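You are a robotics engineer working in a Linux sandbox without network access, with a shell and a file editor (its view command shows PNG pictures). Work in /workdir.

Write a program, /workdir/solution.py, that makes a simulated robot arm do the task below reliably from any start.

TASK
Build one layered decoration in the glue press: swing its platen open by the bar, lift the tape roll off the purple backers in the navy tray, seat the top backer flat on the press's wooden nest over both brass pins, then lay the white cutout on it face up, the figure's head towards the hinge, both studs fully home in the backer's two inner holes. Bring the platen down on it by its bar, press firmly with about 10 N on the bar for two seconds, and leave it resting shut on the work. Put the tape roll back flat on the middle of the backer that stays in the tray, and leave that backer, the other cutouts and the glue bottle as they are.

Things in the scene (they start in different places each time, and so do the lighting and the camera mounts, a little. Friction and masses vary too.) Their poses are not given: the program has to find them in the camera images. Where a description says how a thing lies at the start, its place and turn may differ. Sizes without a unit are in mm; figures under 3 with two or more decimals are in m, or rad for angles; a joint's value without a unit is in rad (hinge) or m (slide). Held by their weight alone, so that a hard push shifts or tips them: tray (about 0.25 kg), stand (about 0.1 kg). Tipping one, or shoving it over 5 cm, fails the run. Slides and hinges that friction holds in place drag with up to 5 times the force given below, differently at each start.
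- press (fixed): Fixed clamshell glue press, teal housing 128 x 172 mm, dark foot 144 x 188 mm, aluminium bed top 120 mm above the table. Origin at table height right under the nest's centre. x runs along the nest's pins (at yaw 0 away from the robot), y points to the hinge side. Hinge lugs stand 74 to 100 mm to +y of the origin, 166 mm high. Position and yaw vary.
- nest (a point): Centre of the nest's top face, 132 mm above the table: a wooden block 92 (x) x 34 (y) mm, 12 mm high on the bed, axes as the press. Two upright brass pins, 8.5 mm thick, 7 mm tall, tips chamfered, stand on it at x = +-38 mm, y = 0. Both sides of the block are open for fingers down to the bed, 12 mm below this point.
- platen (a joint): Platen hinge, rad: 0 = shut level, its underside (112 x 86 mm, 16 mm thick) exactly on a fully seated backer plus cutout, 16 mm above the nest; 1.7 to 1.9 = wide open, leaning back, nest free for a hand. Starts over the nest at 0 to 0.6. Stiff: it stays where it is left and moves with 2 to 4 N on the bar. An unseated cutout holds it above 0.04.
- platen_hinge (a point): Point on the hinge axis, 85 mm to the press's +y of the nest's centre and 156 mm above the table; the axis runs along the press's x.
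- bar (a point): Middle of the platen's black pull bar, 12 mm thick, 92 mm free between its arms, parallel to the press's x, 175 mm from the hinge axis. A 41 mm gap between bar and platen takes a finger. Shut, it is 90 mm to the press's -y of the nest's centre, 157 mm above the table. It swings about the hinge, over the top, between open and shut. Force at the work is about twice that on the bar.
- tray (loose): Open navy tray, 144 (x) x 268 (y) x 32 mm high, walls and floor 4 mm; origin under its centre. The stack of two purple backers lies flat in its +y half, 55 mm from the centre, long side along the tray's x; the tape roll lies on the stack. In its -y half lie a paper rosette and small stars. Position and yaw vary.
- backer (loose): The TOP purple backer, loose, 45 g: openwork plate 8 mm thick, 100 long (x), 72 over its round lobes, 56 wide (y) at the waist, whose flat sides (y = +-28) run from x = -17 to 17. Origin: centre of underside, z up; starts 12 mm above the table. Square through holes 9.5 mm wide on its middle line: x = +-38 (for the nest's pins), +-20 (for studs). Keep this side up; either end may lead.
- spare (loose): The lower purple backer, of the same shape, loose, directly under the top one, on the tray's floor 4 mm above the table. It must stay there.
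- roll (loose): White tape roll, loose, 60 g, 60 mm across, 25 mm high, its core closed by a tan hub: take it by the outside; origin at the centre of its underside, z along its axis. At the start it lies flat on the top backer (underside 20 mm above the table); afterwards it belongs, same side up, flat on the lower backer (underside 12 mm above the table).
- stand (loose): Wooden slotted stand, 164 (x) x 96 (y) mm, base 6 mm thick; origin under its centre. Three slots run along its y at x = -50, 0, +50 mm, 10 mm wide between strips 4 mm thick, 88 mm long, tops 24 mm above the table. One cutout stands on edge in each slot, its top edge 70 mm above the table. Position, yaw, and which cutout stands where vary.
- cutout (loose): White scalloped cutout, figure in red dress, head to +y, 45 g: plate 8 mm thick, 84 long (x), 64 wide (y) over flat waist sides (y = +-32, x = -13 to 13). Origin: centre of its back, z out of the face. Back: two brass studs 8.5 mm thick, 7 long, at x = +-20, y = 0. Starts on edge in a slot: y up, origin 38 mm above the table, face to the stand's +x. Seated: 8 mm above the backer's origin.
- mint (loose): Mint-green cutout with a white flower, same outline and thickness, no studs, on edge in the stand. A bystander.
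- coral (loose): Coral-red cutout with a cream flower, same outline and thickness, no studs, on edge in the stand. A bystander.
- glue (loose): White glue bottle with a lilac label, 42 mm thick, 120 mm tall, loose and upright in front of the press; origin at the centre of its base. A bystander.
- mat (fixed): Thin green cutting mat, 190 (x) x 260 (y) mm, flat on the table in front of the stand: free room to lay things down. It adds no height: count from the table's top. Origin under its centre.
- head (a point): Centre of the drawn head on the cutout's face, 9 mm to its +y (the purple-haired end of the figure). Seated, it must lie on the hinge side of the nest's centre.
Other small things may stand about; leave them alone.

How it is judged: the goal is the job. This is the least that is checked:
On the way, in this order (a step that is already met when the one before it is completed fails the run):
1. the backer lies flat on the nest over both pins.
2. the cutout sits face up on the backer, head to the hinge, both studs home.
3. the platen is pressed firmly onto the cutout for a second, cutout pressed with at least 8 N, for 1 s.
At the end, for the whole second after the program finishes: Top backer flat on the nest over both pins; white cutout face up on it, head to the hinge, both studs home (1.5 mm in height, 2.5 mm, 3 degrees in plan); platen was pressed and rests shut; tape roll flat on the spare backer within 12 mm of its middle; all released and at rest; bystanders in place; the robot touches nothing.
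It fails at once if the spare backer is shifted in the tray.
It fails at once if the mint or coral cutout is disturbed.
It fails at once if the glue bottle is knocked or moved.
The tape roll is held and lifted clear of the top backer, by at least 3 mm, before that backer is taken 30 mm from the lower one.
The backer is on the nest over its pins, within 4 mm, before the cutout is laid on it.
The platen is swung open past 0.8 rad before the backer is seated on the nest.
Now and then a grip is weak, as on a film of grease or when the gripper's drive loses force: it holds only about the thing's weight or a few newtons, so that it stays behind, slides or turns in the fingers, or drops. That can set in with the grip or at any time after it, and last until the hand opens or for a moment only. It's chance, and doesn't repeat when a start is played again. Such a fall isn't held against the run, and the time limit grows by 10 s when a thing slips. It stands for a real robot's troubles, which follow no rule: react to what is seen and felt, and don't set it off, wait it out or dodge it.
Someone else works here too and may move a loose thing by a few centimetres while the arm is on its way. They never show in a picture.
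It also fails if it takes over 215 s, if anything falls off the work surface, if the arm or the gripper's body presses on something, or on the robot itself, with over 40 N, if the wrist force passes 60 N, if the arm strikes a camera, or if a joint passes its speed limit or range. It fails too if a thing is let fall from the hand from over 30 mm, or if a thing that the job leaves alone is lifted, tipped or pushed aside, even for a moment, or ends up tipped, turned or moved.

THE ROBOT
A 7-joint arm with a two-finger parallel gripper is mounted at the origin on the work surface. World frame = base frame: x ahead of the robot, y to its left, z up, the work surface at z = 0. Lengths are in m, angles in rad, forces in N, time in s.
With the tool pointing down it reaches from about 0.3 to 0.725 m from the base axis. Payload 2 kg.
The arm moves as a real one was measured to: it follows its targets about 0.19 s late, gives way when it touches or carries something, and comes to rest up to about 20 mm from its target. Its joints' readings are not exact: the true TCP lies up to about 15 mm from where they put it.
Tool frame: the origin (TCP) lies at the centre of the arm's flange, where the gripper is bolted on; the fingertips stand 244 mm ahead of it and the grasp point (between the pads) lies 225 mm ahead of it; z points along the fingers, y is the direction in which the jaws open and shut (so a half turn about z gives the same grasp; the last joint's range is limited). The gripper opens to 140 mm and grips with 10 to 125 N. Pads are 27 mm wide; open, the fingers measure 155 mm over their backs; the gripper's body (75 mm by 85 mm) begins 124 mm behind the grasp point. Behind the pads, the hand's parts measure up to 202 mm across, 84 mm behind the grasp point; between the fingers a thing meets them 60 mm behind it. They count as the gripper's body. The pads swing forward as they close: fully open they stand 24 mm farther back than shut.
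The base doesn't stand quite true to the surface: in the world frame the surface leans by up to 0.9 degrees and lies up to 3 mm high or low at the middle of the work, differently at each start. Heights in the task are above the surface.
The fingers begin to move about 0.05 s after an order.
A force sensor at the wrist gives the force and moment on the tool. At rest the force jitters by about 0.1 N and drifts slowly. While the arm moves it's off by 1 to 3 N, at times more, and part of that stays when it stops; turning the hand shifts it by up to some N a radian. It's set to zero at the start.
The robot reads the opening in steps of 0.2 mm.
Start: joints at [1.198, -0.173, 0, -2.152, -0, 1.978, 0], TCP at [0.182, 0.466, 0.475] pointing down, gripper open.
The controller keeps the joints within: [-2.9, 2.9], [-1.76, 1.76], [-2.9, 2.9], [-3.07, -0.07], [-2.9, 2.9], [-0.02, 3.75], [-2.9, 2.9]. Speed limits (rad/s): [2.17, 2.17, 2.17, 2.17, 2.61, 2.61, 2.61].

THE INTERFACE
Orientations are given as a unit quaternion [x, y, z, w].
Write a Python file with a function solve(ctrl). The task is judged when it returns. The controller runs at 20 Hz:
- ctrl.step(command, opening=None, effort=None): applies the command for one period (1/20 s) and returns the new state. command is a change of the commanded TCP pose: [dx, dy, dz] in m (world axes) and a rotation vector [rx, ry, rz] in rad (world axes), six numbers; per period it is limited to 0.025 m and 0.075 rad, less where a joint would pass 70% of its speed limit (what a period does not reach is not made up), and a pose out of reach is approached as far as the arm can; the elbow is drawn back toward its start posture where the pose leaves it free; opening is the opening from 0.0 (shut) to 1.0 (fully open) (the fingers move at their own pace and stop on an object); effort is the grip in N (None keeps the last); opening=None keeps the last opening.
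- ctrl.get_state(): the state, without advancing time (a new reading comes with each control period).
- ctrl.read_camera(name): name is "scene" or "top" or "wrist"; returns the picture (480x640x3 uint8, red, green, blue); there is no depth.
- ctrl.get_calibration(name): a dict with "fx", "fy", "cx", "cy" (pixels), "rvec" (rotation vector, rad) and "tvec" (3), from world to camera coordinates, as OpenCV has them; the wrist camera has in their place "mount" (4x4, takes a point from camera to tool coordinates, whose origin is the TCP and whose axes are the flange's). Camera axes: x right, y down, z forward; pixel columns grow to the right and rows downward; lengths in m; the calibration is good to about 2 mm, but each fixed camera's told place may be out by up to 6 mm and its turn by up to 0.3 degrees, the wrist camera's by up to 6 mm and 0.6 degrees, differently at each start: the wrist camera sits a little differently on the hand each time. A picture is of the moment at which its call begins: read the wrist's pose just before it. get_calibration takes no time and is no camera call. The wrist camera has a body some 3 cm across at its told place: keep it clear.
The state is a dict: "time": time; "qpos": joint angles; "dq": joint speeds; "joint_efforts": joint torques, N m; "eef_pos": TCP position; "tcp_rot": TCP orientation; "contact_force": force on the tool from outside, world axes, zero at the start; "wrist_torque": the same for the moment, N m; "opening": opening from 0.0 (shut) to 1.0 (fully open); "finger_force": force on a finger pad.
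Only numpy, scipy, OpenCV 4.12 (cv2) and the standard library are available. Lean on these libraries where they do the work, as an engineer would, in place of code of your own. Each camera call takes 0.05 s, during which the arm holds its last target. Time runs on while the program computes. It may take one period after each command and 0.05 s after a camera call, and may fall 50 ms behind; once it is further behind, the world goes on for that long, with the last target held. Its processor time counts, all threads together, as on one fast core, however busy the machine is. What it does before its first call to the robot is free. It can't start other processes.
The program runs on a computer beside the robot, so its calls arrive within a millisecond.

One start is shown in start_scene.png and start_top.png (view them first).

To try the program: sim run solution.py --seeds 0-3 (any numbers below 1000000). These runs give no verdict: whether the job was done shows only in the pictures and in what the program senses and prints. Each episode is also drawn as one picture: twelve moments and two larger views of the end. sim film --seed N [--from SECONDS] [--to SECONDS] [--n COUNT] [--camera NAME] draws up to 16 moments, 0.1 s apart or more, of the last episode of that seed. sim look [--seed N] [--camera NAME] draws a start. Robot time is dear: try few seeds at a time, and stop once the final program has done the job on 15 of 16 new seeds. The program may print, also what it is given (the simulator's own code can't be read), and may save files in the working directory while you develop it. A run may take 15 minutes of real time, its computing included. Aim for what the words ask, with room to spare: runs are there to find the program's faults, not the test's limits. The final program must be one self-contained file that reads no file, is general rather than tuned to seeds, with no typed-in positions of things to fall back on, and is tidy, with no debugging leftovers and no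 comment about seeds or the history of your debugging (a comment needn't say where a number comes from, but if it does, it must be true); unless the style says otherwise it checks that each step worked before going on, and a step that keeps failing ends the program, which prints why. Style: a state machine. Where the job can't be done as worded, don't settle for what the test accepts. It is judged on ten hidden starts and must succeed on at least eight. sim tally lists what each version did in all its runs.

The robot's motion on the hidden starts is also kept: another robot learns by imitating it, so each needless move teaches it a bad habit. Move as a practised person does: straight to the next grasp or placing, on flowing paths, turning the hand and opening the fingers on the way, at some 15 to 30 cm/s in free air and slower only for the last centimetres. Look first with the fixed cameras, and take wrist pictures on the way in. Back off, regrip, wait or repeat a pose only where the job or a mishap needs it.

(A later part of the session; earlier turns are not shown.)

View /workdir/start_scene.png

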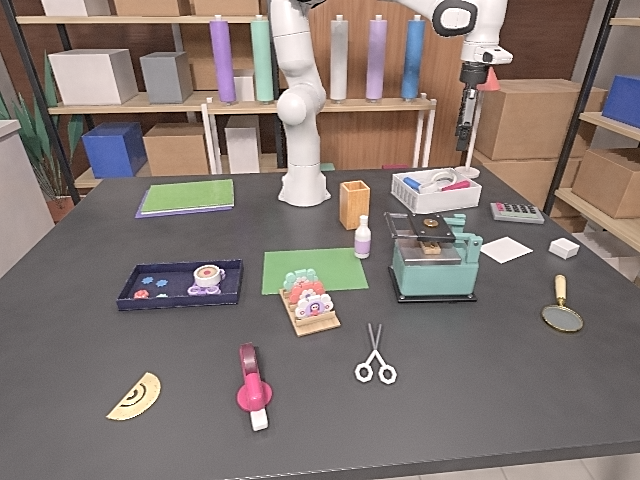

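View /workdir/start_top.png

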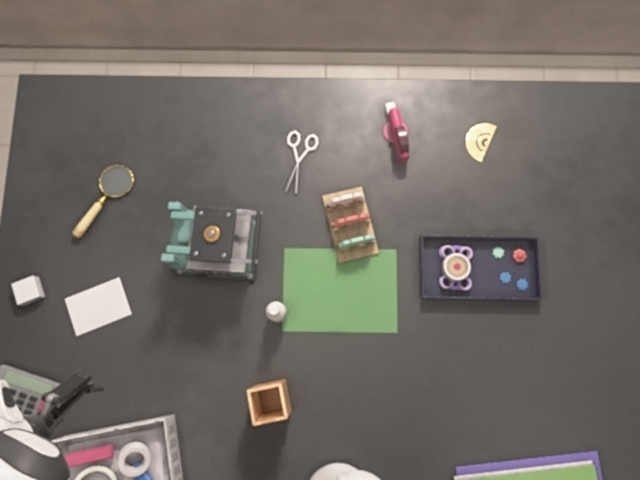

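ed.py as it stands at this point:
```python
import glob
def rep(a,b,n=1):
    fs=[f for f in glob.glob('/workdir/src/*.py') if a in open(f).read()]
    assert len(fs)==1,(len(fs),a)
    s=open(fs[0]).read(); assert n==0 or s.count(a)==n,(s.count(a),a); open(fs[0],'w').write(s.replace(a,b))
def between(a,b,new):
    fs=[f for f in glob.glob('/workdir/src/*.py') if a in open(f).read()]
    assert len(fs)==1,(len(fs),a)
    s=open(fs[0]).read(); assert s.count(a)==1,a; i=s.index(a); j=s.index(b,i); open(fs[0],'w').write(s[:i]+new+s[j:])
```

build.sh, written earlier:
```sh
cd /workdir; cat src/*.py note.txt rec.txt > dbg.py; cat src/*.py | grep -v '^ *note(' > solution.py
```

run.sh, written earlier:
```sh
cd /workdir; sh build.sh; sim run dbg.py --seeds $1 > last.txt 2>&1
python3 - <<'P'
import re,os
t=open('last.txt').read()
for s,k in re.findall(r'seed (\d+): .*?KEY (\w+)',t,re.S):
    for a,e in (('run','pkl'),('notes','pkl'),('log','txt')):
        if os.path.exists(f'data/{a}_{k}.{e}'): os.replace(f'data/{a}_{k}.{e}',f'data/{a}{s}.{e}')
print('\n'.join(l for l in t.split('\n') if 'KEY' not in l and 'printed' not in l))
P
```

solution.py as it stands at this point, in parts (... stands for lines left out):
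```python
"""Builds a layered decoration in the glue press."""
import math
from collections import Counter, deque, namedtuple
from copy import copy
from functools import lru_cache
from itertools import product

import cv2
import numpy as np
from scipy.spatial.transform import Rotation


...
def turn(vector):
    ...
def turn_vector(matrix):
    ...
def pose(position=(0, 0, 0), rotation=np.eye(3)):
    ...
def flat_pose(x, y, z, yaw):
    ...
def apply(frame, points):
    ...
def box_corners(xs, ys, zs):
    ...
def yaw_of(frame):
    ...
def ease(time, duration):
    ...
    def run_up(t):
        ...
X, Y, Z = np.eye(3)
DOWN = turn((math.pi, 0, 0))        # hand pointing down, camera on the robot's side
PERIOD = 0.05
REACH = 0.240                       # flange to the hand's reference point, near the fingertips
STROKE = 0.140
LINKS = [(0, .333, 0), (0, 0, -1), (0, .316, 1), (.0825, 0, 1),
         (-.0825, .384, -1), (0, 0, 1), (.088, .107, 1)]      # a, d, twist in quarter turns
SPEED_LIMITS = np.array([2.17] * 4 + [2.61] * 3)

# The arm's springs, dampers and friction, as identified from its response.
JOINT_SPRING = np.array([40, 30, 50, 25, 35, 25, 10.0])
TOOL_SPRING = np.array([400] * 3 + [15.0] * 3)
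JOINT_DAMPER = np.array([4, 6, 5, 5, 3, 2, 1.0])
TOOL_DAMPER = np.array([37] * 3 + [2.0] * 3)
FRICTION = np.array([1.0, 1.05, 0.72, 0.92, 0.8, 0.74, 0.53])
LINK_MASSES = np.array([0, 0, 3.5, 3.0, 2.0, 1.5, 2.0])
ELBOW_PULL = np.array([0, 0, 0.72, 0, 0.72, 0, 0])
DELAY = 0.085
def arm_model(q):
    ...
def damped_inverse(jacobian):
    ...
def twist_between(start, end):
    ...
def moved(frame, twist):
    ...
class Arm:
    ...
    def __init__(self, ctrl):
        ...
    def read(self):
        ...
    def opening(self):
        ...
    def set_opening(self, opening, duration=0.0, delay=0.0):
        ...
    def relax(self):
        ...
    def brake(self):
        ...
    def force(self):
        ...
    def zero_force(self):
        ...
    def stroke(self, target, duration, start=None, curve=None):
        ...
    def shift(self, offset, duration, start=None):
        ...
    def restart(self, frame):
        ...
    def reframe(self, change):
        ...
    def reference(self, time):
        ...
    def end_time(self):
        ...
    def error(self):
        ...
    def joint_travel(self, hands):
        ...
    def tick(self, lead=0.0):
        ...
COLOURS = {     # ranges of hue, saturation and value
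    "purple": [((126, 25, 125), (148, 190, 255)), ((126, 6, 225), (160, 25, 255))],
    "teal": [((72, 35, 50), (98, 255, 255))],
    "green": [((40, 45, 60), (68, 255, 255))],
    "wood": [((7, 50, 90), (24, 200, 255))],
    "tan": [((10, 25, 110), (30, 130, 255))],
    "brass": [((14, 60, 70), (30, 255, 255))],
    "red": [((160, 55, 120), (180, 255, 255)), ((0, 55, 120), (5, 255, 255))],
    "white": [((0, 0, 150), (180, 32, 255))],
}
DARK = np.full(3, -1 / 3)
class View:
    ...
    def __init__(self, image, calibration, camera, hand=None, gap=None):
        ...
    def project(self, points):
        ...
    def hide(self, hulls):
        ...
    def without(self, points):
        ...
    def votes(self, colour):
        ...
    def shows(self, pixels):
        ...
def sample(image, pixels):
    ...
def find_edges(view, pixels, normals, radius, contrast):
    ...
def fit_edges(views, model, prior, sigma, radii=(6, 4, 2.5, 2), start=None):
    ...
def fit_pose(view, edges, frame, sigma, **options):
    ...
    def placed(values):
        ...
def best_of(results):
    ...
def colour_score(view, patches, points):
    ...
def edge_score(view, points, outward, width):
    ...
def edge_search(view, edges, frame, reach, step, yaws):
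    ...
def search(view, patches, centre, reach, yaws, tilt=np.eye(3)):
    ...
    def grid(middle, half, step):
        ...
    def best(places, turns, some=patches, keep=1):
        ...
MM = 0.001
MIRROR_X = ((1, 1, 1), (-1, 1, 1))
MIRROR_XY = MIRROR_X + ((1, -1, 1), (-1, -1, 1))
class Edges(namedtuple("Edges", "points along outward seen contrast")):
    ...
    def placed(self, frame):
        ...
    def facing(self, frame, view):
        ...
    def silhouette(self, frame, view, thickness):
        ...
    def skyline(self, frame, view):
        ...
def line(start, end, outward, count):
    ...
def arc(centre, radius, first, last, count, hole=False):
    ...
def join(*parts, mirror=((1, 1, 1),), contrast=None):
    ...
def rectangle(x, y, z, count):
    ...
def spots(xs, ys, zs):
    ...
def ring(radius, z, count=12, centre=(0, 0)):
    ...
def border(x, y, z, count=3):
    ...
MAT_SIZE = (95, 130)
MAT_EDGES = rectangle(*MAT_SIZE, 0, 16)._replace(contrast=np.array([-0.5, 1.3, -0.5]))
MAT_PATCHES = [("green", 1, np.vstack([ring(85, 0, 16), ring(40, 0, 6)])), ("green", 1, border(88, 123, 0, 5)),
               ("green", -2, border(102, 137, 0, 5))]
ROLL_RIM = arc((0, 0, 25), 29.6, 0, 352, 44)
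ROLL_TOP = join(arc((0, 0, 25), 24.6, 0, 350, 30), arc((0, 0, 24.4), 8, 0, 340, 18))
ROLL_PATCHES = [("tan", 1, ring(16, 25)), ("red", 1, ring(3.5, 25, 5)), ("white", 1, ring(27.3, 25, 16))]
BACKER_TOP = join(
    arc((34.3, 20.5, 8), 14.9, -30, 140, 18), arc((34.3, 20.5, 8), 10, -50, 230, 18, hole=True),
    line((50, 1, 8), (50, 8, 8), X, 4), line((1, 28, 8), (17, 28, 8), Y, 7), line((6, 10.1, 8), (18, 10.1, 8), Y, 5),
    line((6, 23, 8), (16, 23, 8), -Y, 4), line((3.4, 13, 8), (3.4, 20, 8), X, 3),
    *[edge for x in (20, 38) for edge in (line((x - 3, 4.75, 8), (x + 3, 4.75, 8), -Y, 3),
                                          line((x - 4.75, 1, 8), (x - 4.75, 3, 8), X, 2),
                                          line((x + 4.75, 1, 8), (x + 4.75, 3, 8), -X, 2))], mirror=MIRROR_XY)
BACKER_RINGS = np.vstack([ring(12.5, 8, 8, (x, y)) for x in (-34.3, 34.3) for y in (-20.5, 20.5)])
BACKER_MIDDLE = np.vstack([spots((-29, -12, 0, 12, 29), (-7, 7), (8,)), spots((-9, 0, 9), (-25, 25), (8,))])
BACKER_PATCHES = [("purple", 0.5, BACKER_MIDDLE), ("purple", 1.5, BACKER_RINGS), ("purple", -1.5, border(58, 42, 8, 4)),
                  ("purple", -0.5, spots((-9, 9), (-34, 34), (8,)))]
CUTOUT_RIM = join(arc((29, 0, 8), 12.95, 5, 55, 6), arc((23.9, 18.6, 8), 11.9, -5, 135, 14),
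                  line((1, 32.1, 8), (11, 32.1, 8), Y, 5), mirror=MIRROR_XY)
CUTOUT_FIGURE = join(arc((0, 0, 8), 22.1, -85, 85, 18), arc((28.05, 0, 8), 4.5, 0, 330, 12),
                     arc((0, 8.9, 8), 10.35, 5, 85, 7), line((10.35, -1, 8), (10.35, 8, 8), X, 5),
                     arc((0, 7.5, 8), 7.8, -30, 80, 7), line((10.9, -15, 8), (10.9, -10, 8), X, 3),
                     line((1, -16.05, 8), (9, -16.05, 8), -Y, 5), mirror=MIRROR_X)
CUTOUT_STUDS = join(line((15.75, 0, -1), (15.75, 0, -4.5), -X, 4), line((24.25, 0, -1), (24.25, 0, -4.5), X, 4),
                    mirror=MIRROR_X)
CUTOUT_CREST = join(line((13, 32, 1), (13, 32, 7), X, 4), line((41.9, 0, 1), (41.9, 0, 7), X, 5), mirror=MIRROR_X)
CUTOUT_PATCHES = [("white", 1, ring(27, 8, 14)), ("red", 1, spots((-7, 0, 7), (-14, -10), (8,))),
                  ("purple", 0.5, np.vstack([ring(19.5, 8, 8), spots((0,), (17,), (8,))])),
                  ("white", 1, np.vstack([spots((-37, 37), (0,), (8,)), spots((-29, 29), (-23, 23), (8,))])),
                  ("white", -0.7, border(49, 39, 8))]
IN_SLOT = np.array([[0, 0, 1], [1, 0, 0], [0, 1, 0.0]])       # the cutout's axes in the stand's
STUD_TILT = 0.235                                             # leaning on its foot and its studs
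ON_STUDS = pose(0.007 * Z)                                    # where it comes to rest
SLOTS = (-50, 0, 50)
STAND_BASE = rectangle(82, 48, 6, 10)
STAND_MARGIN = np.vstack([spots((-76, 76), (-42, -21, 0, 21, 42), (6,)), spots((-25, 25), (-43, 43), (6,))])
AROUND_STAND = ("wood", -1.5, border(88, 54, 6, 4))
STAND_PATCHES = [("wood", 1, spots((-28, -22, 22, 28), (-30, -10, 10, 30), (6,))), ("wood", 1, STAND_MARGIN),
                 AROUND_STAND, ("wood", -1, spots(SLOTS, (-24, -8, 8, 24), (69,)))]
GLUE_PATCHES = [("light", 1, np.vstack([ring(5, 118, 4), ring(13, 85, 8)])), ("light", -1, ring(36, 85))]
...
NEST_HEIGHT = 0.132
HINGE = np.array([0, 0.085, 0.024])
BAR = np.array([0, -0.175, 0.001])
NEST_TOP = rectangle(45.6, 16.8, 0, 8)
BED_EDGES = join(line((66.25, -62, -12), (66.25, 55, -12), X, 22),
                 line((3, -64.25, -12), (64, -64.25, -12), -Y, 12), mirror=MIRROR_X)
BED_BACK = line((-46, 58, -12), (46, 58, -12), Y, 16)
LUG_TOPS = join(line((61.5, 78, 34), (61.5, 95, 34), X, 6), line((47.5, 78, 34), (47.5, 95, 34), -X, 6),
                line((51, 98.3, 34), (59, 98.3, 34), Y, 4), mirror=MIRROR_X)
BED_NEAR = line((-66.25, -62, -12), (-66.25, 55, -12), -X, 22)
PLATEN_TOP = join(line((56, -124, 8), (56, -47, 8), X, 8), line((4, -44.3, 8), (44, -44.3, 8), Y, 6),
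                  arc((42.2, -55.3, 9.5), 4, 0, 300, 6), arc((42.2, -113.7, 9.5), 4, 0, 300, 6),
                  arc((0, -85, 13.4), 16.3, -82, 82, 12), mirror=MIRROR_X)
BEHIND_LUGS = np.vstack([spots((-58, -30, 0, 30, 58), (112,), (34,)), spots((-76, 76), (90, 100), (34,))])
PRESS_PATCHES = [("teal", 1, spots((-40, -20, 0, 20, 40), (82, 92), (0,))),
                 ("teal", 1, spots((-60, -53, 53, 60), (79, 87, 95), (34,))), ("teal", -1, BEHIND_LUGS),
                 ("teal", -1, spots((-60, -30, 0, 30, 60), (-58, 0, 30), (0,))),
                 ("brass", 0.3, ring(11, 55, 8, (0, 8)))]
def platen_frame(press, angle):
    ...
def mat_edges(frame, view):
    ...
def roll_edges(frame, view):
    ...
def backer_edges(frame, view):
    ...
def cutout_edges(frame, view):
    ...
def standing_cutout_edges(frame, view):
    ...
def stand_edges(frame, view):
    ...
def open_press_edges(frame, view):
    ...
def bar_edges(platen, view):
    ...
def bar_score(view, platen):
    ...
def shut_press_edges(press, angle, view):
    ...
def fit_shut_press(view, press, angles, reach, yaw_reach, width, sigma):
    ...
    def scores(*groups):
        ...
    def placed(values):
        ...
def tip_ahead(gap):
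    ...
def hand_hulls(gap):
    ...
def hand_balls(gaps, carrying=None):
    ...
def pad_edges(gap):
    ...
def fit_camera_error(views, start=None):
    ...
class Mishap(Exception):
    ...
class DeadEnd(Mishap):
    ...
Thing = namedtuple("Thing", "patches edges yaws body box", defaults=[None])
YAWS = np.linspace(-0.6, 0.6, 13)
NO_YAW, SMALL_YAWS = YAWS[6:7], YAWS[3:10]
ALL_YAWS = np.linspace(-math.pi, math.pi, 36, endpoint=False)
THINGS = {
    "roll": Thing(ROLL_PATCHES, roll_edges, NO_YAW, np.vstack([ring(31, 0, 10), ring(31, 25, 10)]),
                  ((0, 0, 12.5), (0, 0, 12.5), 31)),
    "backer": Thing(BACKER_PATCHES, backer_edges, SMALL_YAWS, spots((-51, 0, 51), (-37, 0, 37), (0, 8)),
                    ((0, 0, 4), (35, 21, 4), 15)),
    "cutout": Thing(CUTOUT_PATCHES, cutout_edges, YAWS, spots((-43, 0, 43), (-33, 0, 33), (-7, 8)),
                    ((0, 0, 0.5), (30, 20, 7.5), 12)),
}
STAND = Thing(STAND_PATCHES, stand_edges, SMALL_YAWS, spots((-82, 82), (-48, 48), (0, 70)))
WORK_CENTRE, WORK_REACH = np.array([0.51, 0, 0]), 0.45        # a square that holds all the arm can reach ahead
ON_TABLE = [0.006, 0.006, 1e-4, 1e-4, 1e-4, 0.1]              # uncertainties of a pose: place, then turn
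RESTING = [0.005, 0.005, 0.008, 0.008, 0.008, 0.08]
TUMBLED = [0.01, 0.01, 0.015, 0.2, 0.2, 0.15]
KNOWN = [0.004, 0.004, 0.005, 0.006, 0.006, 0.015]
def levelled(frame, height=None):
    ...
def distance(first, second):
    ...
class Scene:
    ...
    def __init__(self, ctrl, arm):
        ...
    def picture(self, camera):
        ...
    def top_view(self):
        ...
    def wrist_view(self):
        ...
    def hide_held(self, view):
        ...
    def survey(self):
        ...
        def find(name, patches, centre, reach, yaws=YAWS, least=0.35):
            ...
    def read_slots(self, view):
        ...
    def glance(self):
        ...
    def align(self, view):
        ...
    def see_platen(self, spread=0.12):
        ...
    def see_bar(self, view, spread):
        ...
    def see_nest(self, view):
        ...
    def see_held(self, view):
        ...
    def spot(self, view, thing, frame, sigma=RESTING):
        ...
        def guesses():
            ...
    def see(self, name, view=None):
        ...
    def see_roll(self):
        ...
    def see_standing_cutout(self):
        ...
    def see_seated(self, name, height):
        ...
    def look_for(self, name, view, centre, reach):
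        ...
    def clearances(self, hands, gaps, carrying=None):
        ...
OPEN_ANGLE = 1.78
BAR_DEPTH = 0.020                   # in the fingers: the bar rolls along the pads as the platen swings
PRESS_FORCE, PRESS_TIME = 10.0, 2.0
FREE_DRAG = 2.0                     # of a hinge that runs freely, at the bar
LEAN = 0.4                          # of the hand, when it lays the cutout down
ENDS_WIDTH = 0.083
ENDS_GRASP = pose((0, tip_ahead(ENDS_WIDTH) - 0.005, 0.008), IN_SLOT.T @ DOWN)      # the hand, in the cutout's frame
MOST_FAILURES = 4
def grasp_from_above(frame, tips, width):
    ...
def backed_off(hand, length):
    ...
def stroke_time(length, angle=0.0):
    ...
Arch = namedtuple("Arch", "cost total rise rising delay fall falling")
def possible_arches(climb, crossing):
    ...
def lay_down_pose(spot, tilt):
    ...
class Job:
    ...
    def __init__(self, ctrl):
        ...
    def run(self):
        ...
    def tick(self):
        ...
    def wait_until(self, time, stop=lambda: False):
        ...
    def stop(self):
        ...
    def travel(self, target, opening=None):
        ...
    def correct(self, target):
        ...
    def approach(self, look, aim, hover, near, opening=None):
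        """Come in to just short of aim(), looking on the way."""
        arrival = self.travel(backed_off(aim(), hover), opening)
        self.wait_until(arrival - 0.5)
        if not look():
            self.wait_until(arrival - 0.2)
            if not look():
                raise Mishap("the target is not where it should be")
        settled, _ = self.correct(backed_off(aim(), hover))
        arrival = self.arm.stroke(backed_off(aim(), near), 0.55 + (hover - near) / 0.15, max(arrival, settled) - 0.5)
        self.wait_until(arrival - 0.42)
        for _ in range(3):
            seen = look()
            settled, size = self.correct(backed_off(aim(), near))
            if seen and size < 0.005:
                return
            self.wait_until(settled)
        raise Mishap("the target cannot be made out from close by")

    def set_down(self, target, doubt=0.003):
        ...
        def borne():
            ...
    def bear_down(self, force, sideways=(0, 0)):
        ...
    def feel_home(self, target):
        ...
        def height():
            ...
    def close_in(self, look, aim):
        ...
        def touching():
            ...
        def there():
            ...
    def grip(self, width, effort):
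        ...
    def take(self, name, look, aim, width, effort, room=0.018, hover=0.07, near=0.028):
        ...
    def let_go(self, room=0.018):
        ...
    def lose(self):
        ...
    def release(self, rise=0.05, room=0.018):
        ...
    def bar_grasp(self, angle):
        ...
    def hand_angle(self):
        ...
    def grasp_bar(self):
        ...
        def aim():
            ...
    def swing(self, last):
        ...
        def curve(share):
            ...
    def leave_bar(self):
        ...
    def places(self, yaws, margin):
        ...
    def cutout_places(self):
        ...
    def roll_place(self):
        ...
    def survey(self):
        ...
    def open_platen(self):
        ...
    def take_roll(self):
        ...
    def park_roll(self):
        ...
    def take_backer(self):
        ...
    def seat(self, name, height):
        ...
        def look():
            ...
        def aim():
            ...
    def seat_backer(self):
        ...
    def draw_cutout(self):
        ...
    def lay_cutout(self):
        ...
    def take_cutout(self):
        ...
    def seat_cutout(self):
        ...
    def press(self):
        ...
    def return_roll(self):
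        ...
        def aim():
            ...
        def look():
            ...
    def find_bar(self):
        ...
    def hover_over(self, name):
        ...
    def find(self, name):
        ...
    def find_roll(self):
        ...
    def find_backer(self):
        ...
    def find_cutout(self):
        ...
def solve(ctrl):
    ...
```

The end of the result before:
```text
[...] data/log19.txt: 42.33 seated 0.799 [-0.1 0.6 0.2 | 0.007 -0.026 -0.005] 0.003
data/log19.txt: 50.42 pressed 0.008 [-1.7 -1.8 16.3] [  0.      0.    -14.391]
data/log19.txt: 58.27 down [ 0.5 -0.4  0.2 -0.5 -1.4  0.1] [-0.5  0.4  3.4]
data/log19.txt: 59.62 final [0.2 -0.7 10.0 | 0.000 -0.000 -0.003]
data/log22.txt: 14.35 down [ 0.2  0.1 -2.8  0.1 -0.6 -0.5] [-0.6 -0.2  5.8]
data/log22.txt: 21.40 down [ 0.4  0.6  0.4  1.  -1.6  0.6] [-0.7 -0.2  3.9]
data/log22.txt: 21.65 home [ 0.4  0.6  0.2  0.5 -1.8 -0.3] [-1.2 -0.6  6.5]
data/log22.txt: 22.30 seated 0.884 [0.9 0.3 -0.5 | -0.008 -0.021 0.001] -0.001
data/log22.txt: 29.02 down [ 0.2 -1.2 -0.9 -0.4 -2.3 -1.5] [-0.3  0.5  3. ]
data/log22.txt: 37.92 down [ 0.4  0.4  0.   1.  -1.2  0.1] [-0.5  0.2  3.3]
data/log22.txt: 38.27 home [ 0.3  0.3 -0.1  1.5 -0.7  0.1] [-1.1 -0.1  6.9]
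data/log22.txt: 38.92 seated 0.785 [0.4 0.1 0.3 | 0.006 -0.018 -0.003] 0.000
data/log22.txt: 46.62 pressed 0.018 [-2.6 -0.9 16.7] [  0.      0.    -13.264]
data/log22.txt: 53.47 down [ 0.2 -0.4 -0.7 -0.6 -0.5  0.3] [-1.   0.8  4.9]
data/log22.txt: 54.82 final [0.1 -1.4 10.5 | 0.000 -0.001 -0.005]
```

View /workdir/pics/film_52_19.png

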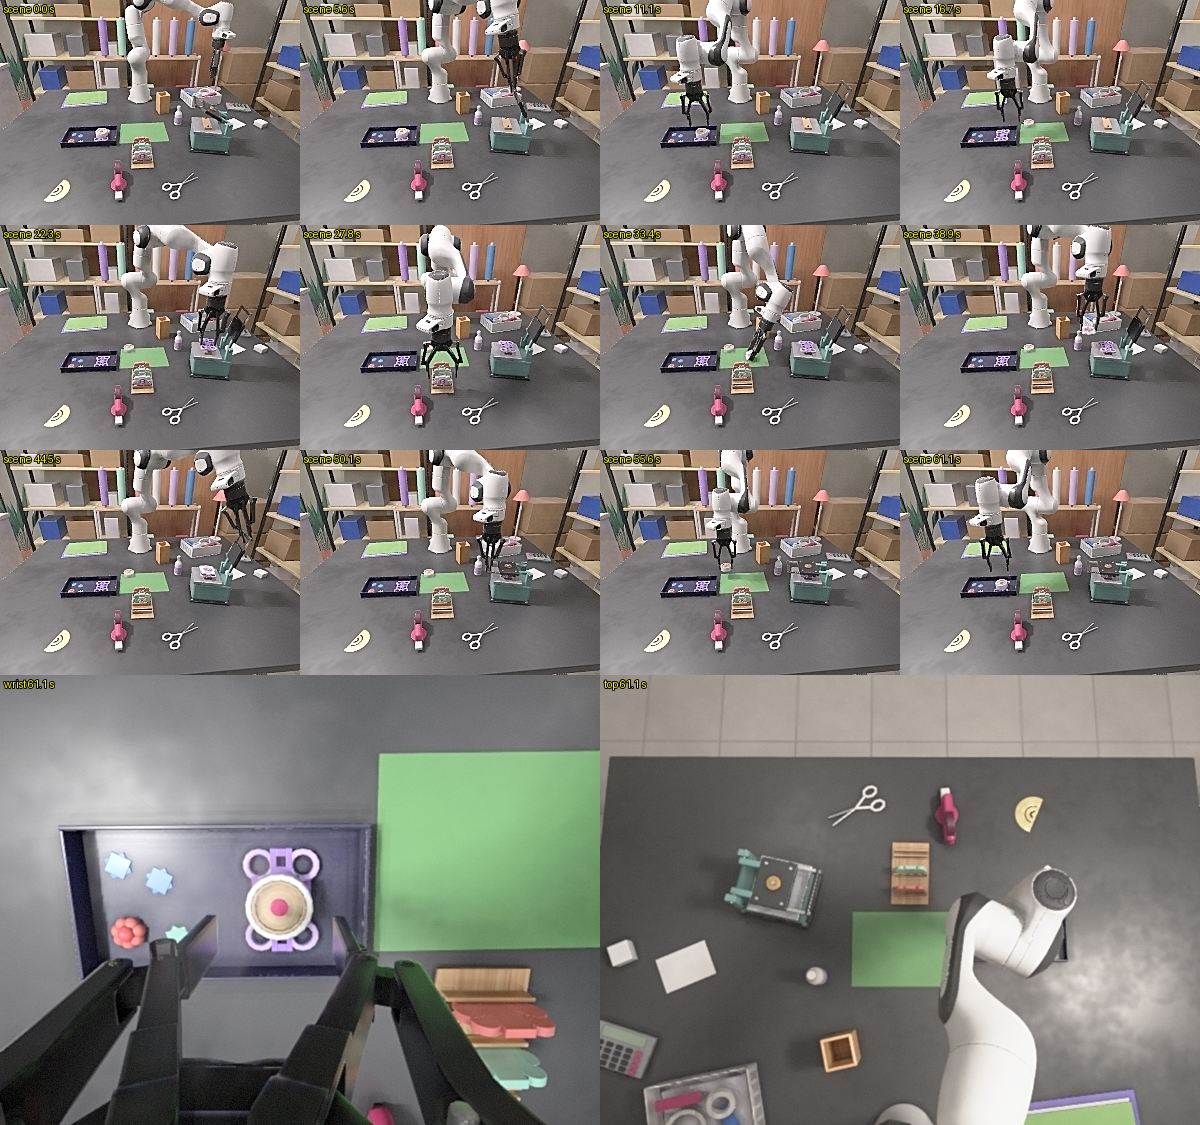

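```bash
cd /workdir && cat notes.py; sed -n '/STATE take_backer/,/STATE draw/p' data/log15.txt | cut -c1-150; grep -E "spot" data/log14.txt | head -12
```

```text
from lib import *
import sys
ims=[]
for s in sys.argv[1].split(','):
  for name,img,px in pickle.load(open(f'data/notes{s}.pkl','rb')):
    if len(sys.argv)>2 and not any(a in name for a in sys.argv[2:]): continue
    c=(px.min(0)+px.max(0))/2 if len(px) else np.array([320,240]); w=int(min(480,max(np.ptp(px,axis=0).max()+30,160))) if len(px) else 480
    o=zoom(img,int(np.clip(c[0]-w/2,0,640-w)),int(np.clip(c[1]-w/2,0,480-w)),w,w,380/w,pts=[px]); cv2.putText(o,s+': '+name,(3,16),0,.55,(0,255,255),2); ims.append(o)
sheet(ims,5)
 16.48 STATE take_backer
 16.48 travel [1.55 1.56 0.03 1.56 0.   0.   0.45] 1.562
 17.68 fit 0.461 0.345
 17.68 fit 0.451 0.342
 17.68 fit 0.600 0.473
 17.68 spot 0.600 [524.7 -209.3 9.8 | 0.001 -0.002 0.020]
 18.23 fit 0.571 0.830
 18.23 fit 0.816 0.822
 18.23 spot 0.816 [522.9 -203.9 7.9 | -0.001 -0.001 0.049]
 18.83 fit 0.781 0.795
 18.83 spot 0.781 [522.7 -202.9 8.3 | -0.001 -0.003 0.050]
 19.43 fit 0.792 0.716
 19.43 spot 0.792 [522.7 -202.6 7.4 | -0.001 -0.004 0.047]
 20.23 grip 54.700 18.787 [-0.2  0.2  1.8] [-0.7  0.1  0.  -0.2  2.2 -1.8]
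 20.23 STATE seat_backer
 20.23 travel [2.47 2.47 0.17 1.08 0.2  0.   0.45] 2.269
 22.33 held 0.731 [-0.1 0.2 -4.6 | -0.002 -0.009 -0.002]
 22.33 nest 0.518 [515.9 275.0 129.9 | -0.000 -0.001 -0.196]
 22.83 held 0.703 [-0.1 0.1 -5.0 | -0.002 -0.014 -0.004]
 22.83 nest 0.694 [515.7 274.9 125.9 | 0.000 -0.000 -0.208]
 23.23 held 0.708 [0.2 -0.1 -5.5 | -0.002 -0.018 0.004]
 23.23 nest 0.714 [515.3 275.1 126.7 | -0.000 0.000 -0.216]
 23.73 down [ 1.1 -0.2  9.2 -1.6 -5.   3.4] [-0.4 -0.8  2.6]
 24.48 entered [-2.4 -0.   5.7 -1.9  8.1 -2. ]
 24.93 home [-2.4  0.3  2.1 -3.3 10.   0.2] [-0.7  0.3  6.9]
 25.58 seated 0.779 [-1.1 0.0 1.4 | 0.033 -0.053 -0.004] -0.001
 25.68 STATE draw_cutout
  9.99 spot 0.899 [499.1 -157.1 21.9 | -0.000 0.000 0.040]
  9.99 spot 0.913 [502.5 -159.1 11.8 | 0.001 -0.000 0.047]
 10.54 spot 0.914 [500.1 -157.2 19.6 | -0.000 -0.000 0.047]
 10.54 spot 0.914 [503.4 -158.6 10.8 | -0.000 -0.001 0.052]
 11.19 spot 0.877 [500.5 -156.1 17.9 | -0.000 -0.001 0.052]
 11.19 spot 0.921 [503.4 -157.4 10.3 | -0.000 -0.002 0.055]
 15.20 spot 0.889 [369.6 -106.1 -3.5 | -0.000 -0.001 0.055]
 15.80 spot 0.767 [502.7 -158.9 11.2 | -0.001 -0.001 0.053]
 16.35 spot 0.914 [503.3 -158.6 10.3 | -0.000 -0.003 0.051]
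 16.95 spot 0.890 [503.4 -157.6 9.9 | -0.000 -0.004 0.055]
 23.65 spot 0.855 [612.1 39.9 0.6 | 0.000 -0.002 -0.032]
 24.20 spot 0.729 [612.4 40.9 -0.4 | 0.001 -0.002 -0.028]
```

```bash
cd /workdir && python3 notes.py 15 "17.6" "18.2" "22." "23." "25." && cp pics/a.png pics/b.png; python3 notes.py 14 "52." "53."
```

View /workdir/pics/b.png

View /workdir/pics/a.png

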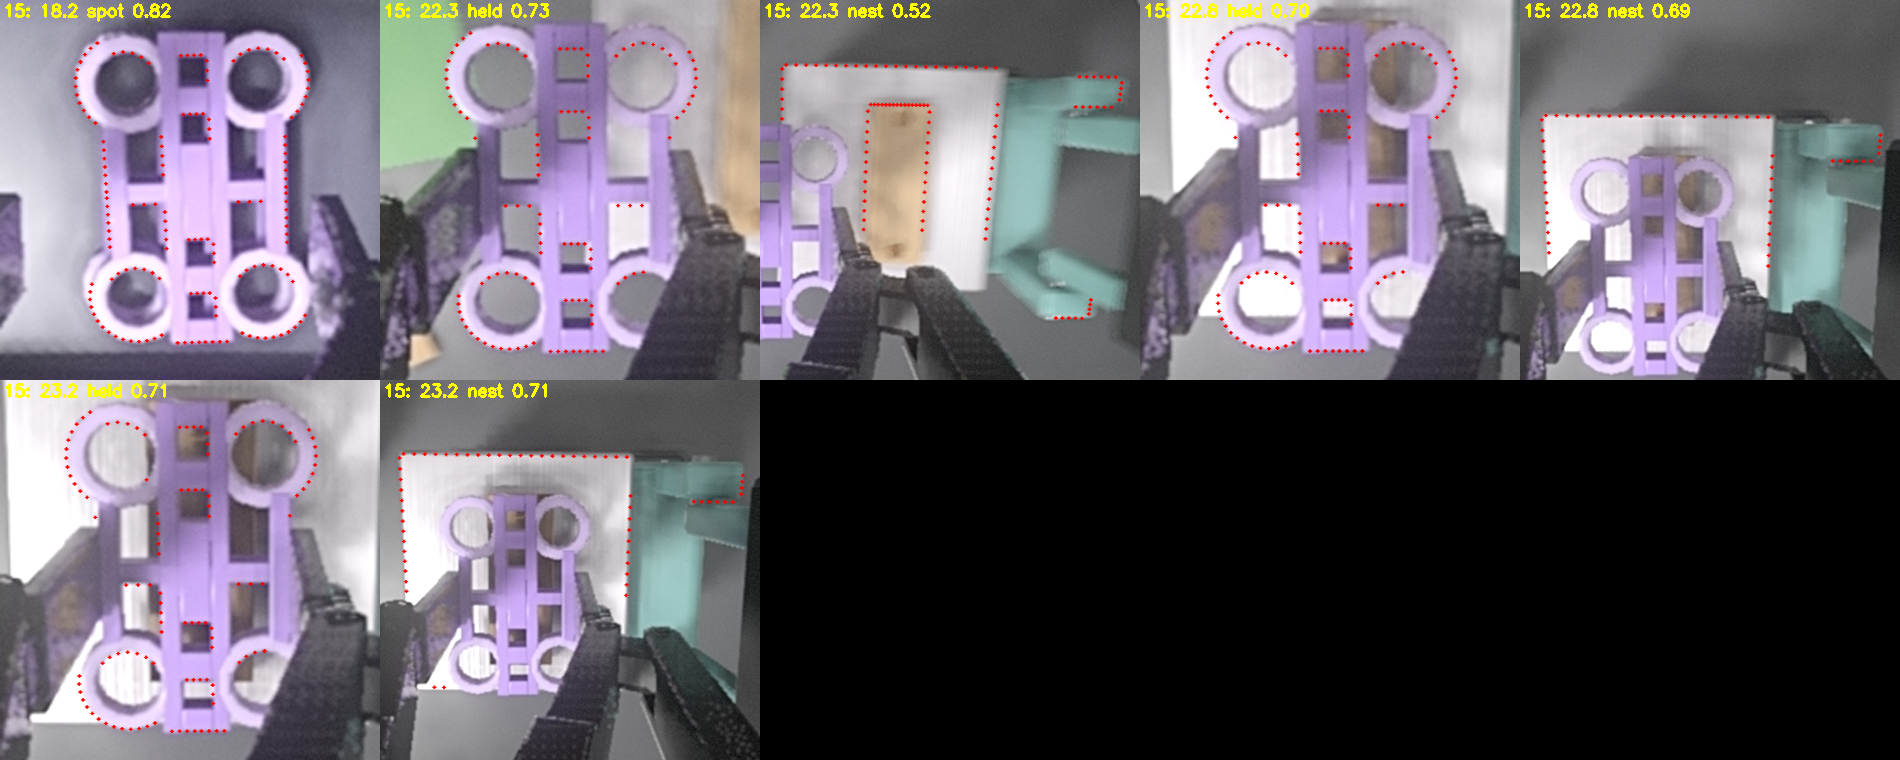

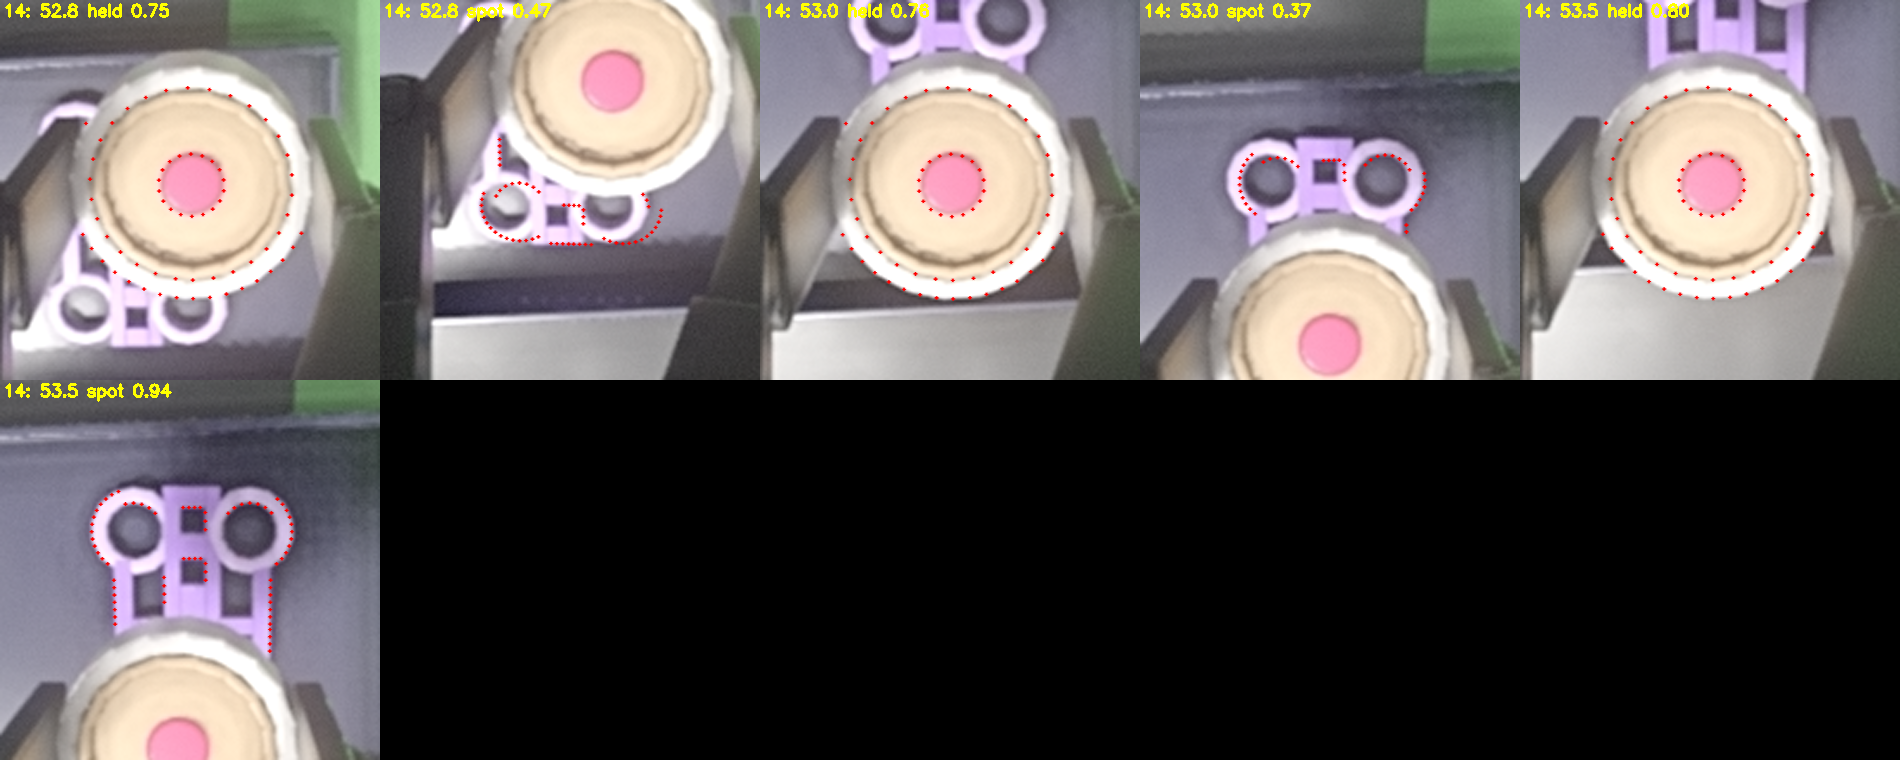

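```bash
cd /workdir && cat > p8.py <<'E'
from ed import *
rep('''        self.wait_until(arrival - 0.5)
        if not look():
            self.wait_until(arrival - 0.2)
            if not look():
                raise Mishap("the target is not where it should be")
''','''        for early in (0.5, 0.2, -0.1):
            self.wait_until(arrival - early)
            if look():
                break
        else:
            raise Mishap("the target is not where it should be")
''')
rep("# The arm's springs, dampers and friction, as identified from its response.","# A model of the arm's springs, dampers and friction.")
rep('''"""Builds a layered decoration in the glue press."""''','''"""Builds a layered decoration in the glue press.

Arm follows smooth paths, Scene finds things by fitting their shapes to the pictures, and Job is the
state machine: open the platen, park the roll, seat the backer, lay the cutout flat on the mat and take
it again from above, seat it, press, and put the roll back.
"""''')
E
python3 p8.py && sh build.sh && awk 'length>120' solution.py; grep -nE "note|seed|debug|TODO" solution.py; python3 -c "import ast;ast.parse(open('solution.py').read())"; sim run solution.py --seeds 100-107
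```

```text
seed 100: ran (64.53 s, 0.33 s of it while the program computed)
  peaks (forces smoothed over 0.04 s; joint_speed as a share of its limit): {'wrist_N': 16.97, 'joint_speed': 0.52}
  printed:
    'lay cutout' failed at 30.2 s: it slipped from the fingers.
    Done in 63.2 s.
seed 101: ran (56.85 s, 0.3 s of it while the program computed)
  peaks (forces smoothed over 0.04 s; joint_speed as a share of its limit): {'wrist_N': 15.96, 'joint_speed': 0.5}
  printed:
    Done in 55.5 s.
seed 102: ran (56.12 s, 0.32 s of it while the program computed)
  peaks (forces smoothed over 0.04 s; joint_speed as a share of its limit): {'wrist_N': 16.9, 'joint_speed': 0.56}
  printed:
    Done in 54.8 s.
seed 103: ran (58.14 s, 0.29 s of it while the program computed)
  peaks (forces smoothed over 0.04 s; joint_speed as a share of its limit): {'wrist_N': 16.93, 'joint_speed': 0.5}
  printed:
    Done in 56.8 s.
seed 104: ran (57.44 s, 0.19 s of it while the program computed)
  peaks (forces smoothed over 0.04 s; joint_speed as a share of its limit): {'wrist_N': 16.35, 'joint_speed': 0.56}
  printed:
    Done in 56.1 s.
seed 105: ran (23.56 s, 0.06 s of it while the program computed)
  peaks (forces smoothed over 0.04 s; joint_speed as a share of its limit): {'wrist_N': 10.97, 'joint_speed': 0.37}
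  printed:
    'park roll' failed at 15.4 s: the roll did not come down on the mat.
    'park roll' failed at 17.7 s: the roll did not come down on the mat.
    'park roll' failed at 20.0 s: the roll did not come down on the mat.
    'park roll' failed at 22.3 s: the roll did not come down on the mat.
    Giving up on 'park roll' after 4 failure(s).
seed 106: ran (58.73 s, 0.23 s of it while the program computed)
  peaks (forces smoothed over 0.04 s; joint_speed as a share of its limit): {'wrist_N': 17.04, 'joint_speed': 0.53}
  printed:
    Done in 57.4 s.
seed 107: ran (57.78 s, 0.17 s of it while the program computed)
  peaks (forces smoothed over 0.04 s; joint_speed as a share of its limit): {'wrist_N': 14.18, 'joint_speed': 0.53}
  printed:
    Done in 56.4 s.
seed 100 drawn, picture: /workdir/pics/film_60_100.png
seed 101 drawn, picture: /workdir/pics/film_60_101.png
seed 102 drawn, picture: /workdir/pics/film_60_102.png
seed 103 drawn, picture: /workdir/pics/film_60_103.png
seed 104 drawn, picture: /workdir/pics/film_60_104.png
seed 105 drawn, picture: /workdir/pics/film_60_105.png
seed 106 drawn, picture: /workdir/pics/film_60_106.png
seed 107 drawn, picture: /workdir/pics/film_60_107.png
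8 run
```

```bash
cd /workdir && sh run.sh 105; cut -c1-160 data/log105.txt | head -50; sim tally | tail -30
```

View /workdir/pics/film_60_105.png

```text
seed 105: ran (24.45 s, 0.15 s of it while the program computed)
  peaks (forces smoothed over 0.04 s; joint_speed as a share of its limit): {'wrist_N': 12.09, 'joint_speed': 0.37}
    'park roll' failed at 16.0 s: the roll did not come down on the mat.
    'park roll' failed at 18.4 s: the roll did not come down on the mat.
    'park roll' failed at 20.7 s: the roll did not come down on the mat.
    'park roll' failed at 23.1 s: the roll did not come down on the mat.
    Giving up on 'park roll' after 4 failure(s).
seed 105 drawn, picture: /workdir/pics/film_61_105.png
1 run

  0.00 STATE survey
  0.20 stand 0.862
  0.20 slot [  9.714 -21.5    68.714]
  0.20 mat 0.878
  0.26 roll 0.924
  0.26 backer 0.698
  0.26 press 0.858
  0.35 glue bottle 1.000
  0.35 survey [504.1 357.6 132.0 | 0.000 0.000 -0.007] 0.312 -0.050 [374.1 170.5 0.0 | 0.000 0.000 0.000]
  0.35 STATE open_platen
  0.35 travel [1.82 1.83 0.05 1.83 0.   0.   0.45] 1.825
  1.80 align 0.651 [ 0.001 -0.01   0.024  0.002 -0.007 -0.02 ]
  1.80 platen 0.631 [498.1 355.0 131.3 | -0.001 -0.003 0.003] 0.247
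  2.50 platen 0.508 [498.6 347.5 130.7 | -0.000 0.008 0.005] 0.332
  3.20 platen 0.521 [498.6 348.6 125.7 | -0.000 0.002 0.002] 0.353
  3.90 platen 0.548 [498.0 348.4 125.6 | 0.000 0.007 0.004] 0.360
  4.80 grip 9.100 41.104 [-0.6  0.5  0.7] [ 0.5 -3.9 -0.7 -8.  -1.   0.4]
  7.20 drag 9.838
  7.20 opened 1.805
  8.20 nest 0.874 [496.9 354.1 120.0 | 0.000 0.000 0.000]
  8.20 bar 1.074 1.861
  8.30 STATE take_roll
  8.30 travel [2.97 2.98 0.   0.45 0.   0.27 2.98] 2.977
 10.90 fit 0.526 0.669
 10.90 fit 0.842 0.734
 10.90 spot 0.842 [504.0 -201.1 15.4 | 0.000 0.001 -0.060]
 10.90 fit 0.417 0.360
 10.90 fit 0.794 0.528
 10.90 spot 0.794 [505.8 -203.8 0.8 | 0.001 0.000 -0.033]
 11.55 fit 0.927 1.000
 11.55 spot 0.927 [505.4 -201.3 8.7 | -0.000 -0.000 -0.033]
 11.55 fit 0.849 0.746
 11.55 spot 0.849 [506.3 -201.9 -1.3 | -0.001 0.001 -0.033]
 12.20 fit 0.864 1.000
 12.20 spot 0.864 [506.0 -200.3 6.9 | -0.001 -0.000 -0.033]
 12.20 fit 0.859 0.697
 12.20 spot 0.859 [506.6 -200.9 -1.3 | -0.002 0.002 -0.031]
 13.05 grip 59.100 15.507 [-0.4  0.2  1.7] [-0.6 -0.2  0.2 -1.5  2.3 -2.7]
 13.05 STATE park_roll
 13.05 roll place [378.4 -100.2 7.7 | -3.140 -0.002 -0.028] 0.028
 13.05 travel [1.33 1.24 0.05 0.82 0.2  0.02 0.54] 1.045
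 15.70 down [  0.   -0.4 -13.8   0.3  -0.2  -0.6] [-1.2 -0.   2.6]
 16.00 STATE park_roll
 16.00 roll place [378.4 -100.2 7.7 | -3.140 -0.007 -0.027] 0.028
 16.00 travel [0.61 0.62 0.05 0.62 0.   0.   0.45] 0.554
 18.05 down [  0.   -0.5 -13.7  -0.1  -0.1  -0.9] [-0.2 -0.   3. ]
 18.35 STATE park_roll
 18.35 roll place [378.3 -100.2 7.7 | -3.140 -0.011 -0.028] 0.028
 18.35 travel [0.61 0.62 0.05 0.62 0.   0.   0.45] 0.553
 20.40 down [ -0.1  -0.9 -13.7  -0.6  -0.1  -0.8] [-0.5  0.5  5. ]
versions 1-4: 14 runs
version 5, dbg.py: 2 runs, on seeds 0-1; peak wrist force 20 N, highest fall 0 mm, largest shift of a thing to be left alone 522 mm
version 6, dbg.py: 2 runs, on seeds 0-1; peak wrist force 15 N, highest fall 8 mm, largest shift of a thing to be left alone 0 mm
version 7, dbg.py: 4 runs, on seeds 1-4; peak wrist force 23 N, highest fall 4 mm, largest shift of a thing to be left alone 0 mm
version 8, dbg.py: 2 runs, on seeds 2,5; peak wrist force 17 N, highest fall 4 mm, largest shift of a thing to be left alone 0 mm
version 9, dbg.py: 4 runs, on seeds 6-9; peak wrist force 19 N, highest fall 1 mm, largest shift of a thing to be left alone 0 mm
version 10, dbg.py: 4 runs, on seeds 10-13; peak wrist force 16 N, highest fall 13 mm, largest shift of a thing to be left alone 9 mm
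version 11, dbg.py: 4 runs, on seeds 0,3-5; peak wrist force 16 N, highest fall 133 mm, largest shift of a thing to be left alone 2 mm
version 12, dbg.py: 4 runs, on seeds 1-2,7,9; peak wrist force 16 N, highest fall 3 mm, largest shift of a thing to be left alone 0 mm
version 13, dbg.py: 8 runs, on seeds 14-21; peak wrist force 17 N, highest fall 2 mm, largest shift of a thing to be left alone 0 mm
version 14, dbg.py: 4 runs, on seeds 14-15,19,22; peak wrist force 16 N, highest fall 2 mm, largest shift of a thing to be left alone 0 mm
version 15, solution.py as it stands: 8 runs, on seeds 100-107; peak wrist force 17 N, highest fall 3 mm, largest shift of a thing to be left alone 0 mm
version 16, dbg.py: 1 runs, on seeds 105; peak wrist force 12 N, highest fall 0 mm, largest shift of a thing to be left alone 0 mm
```

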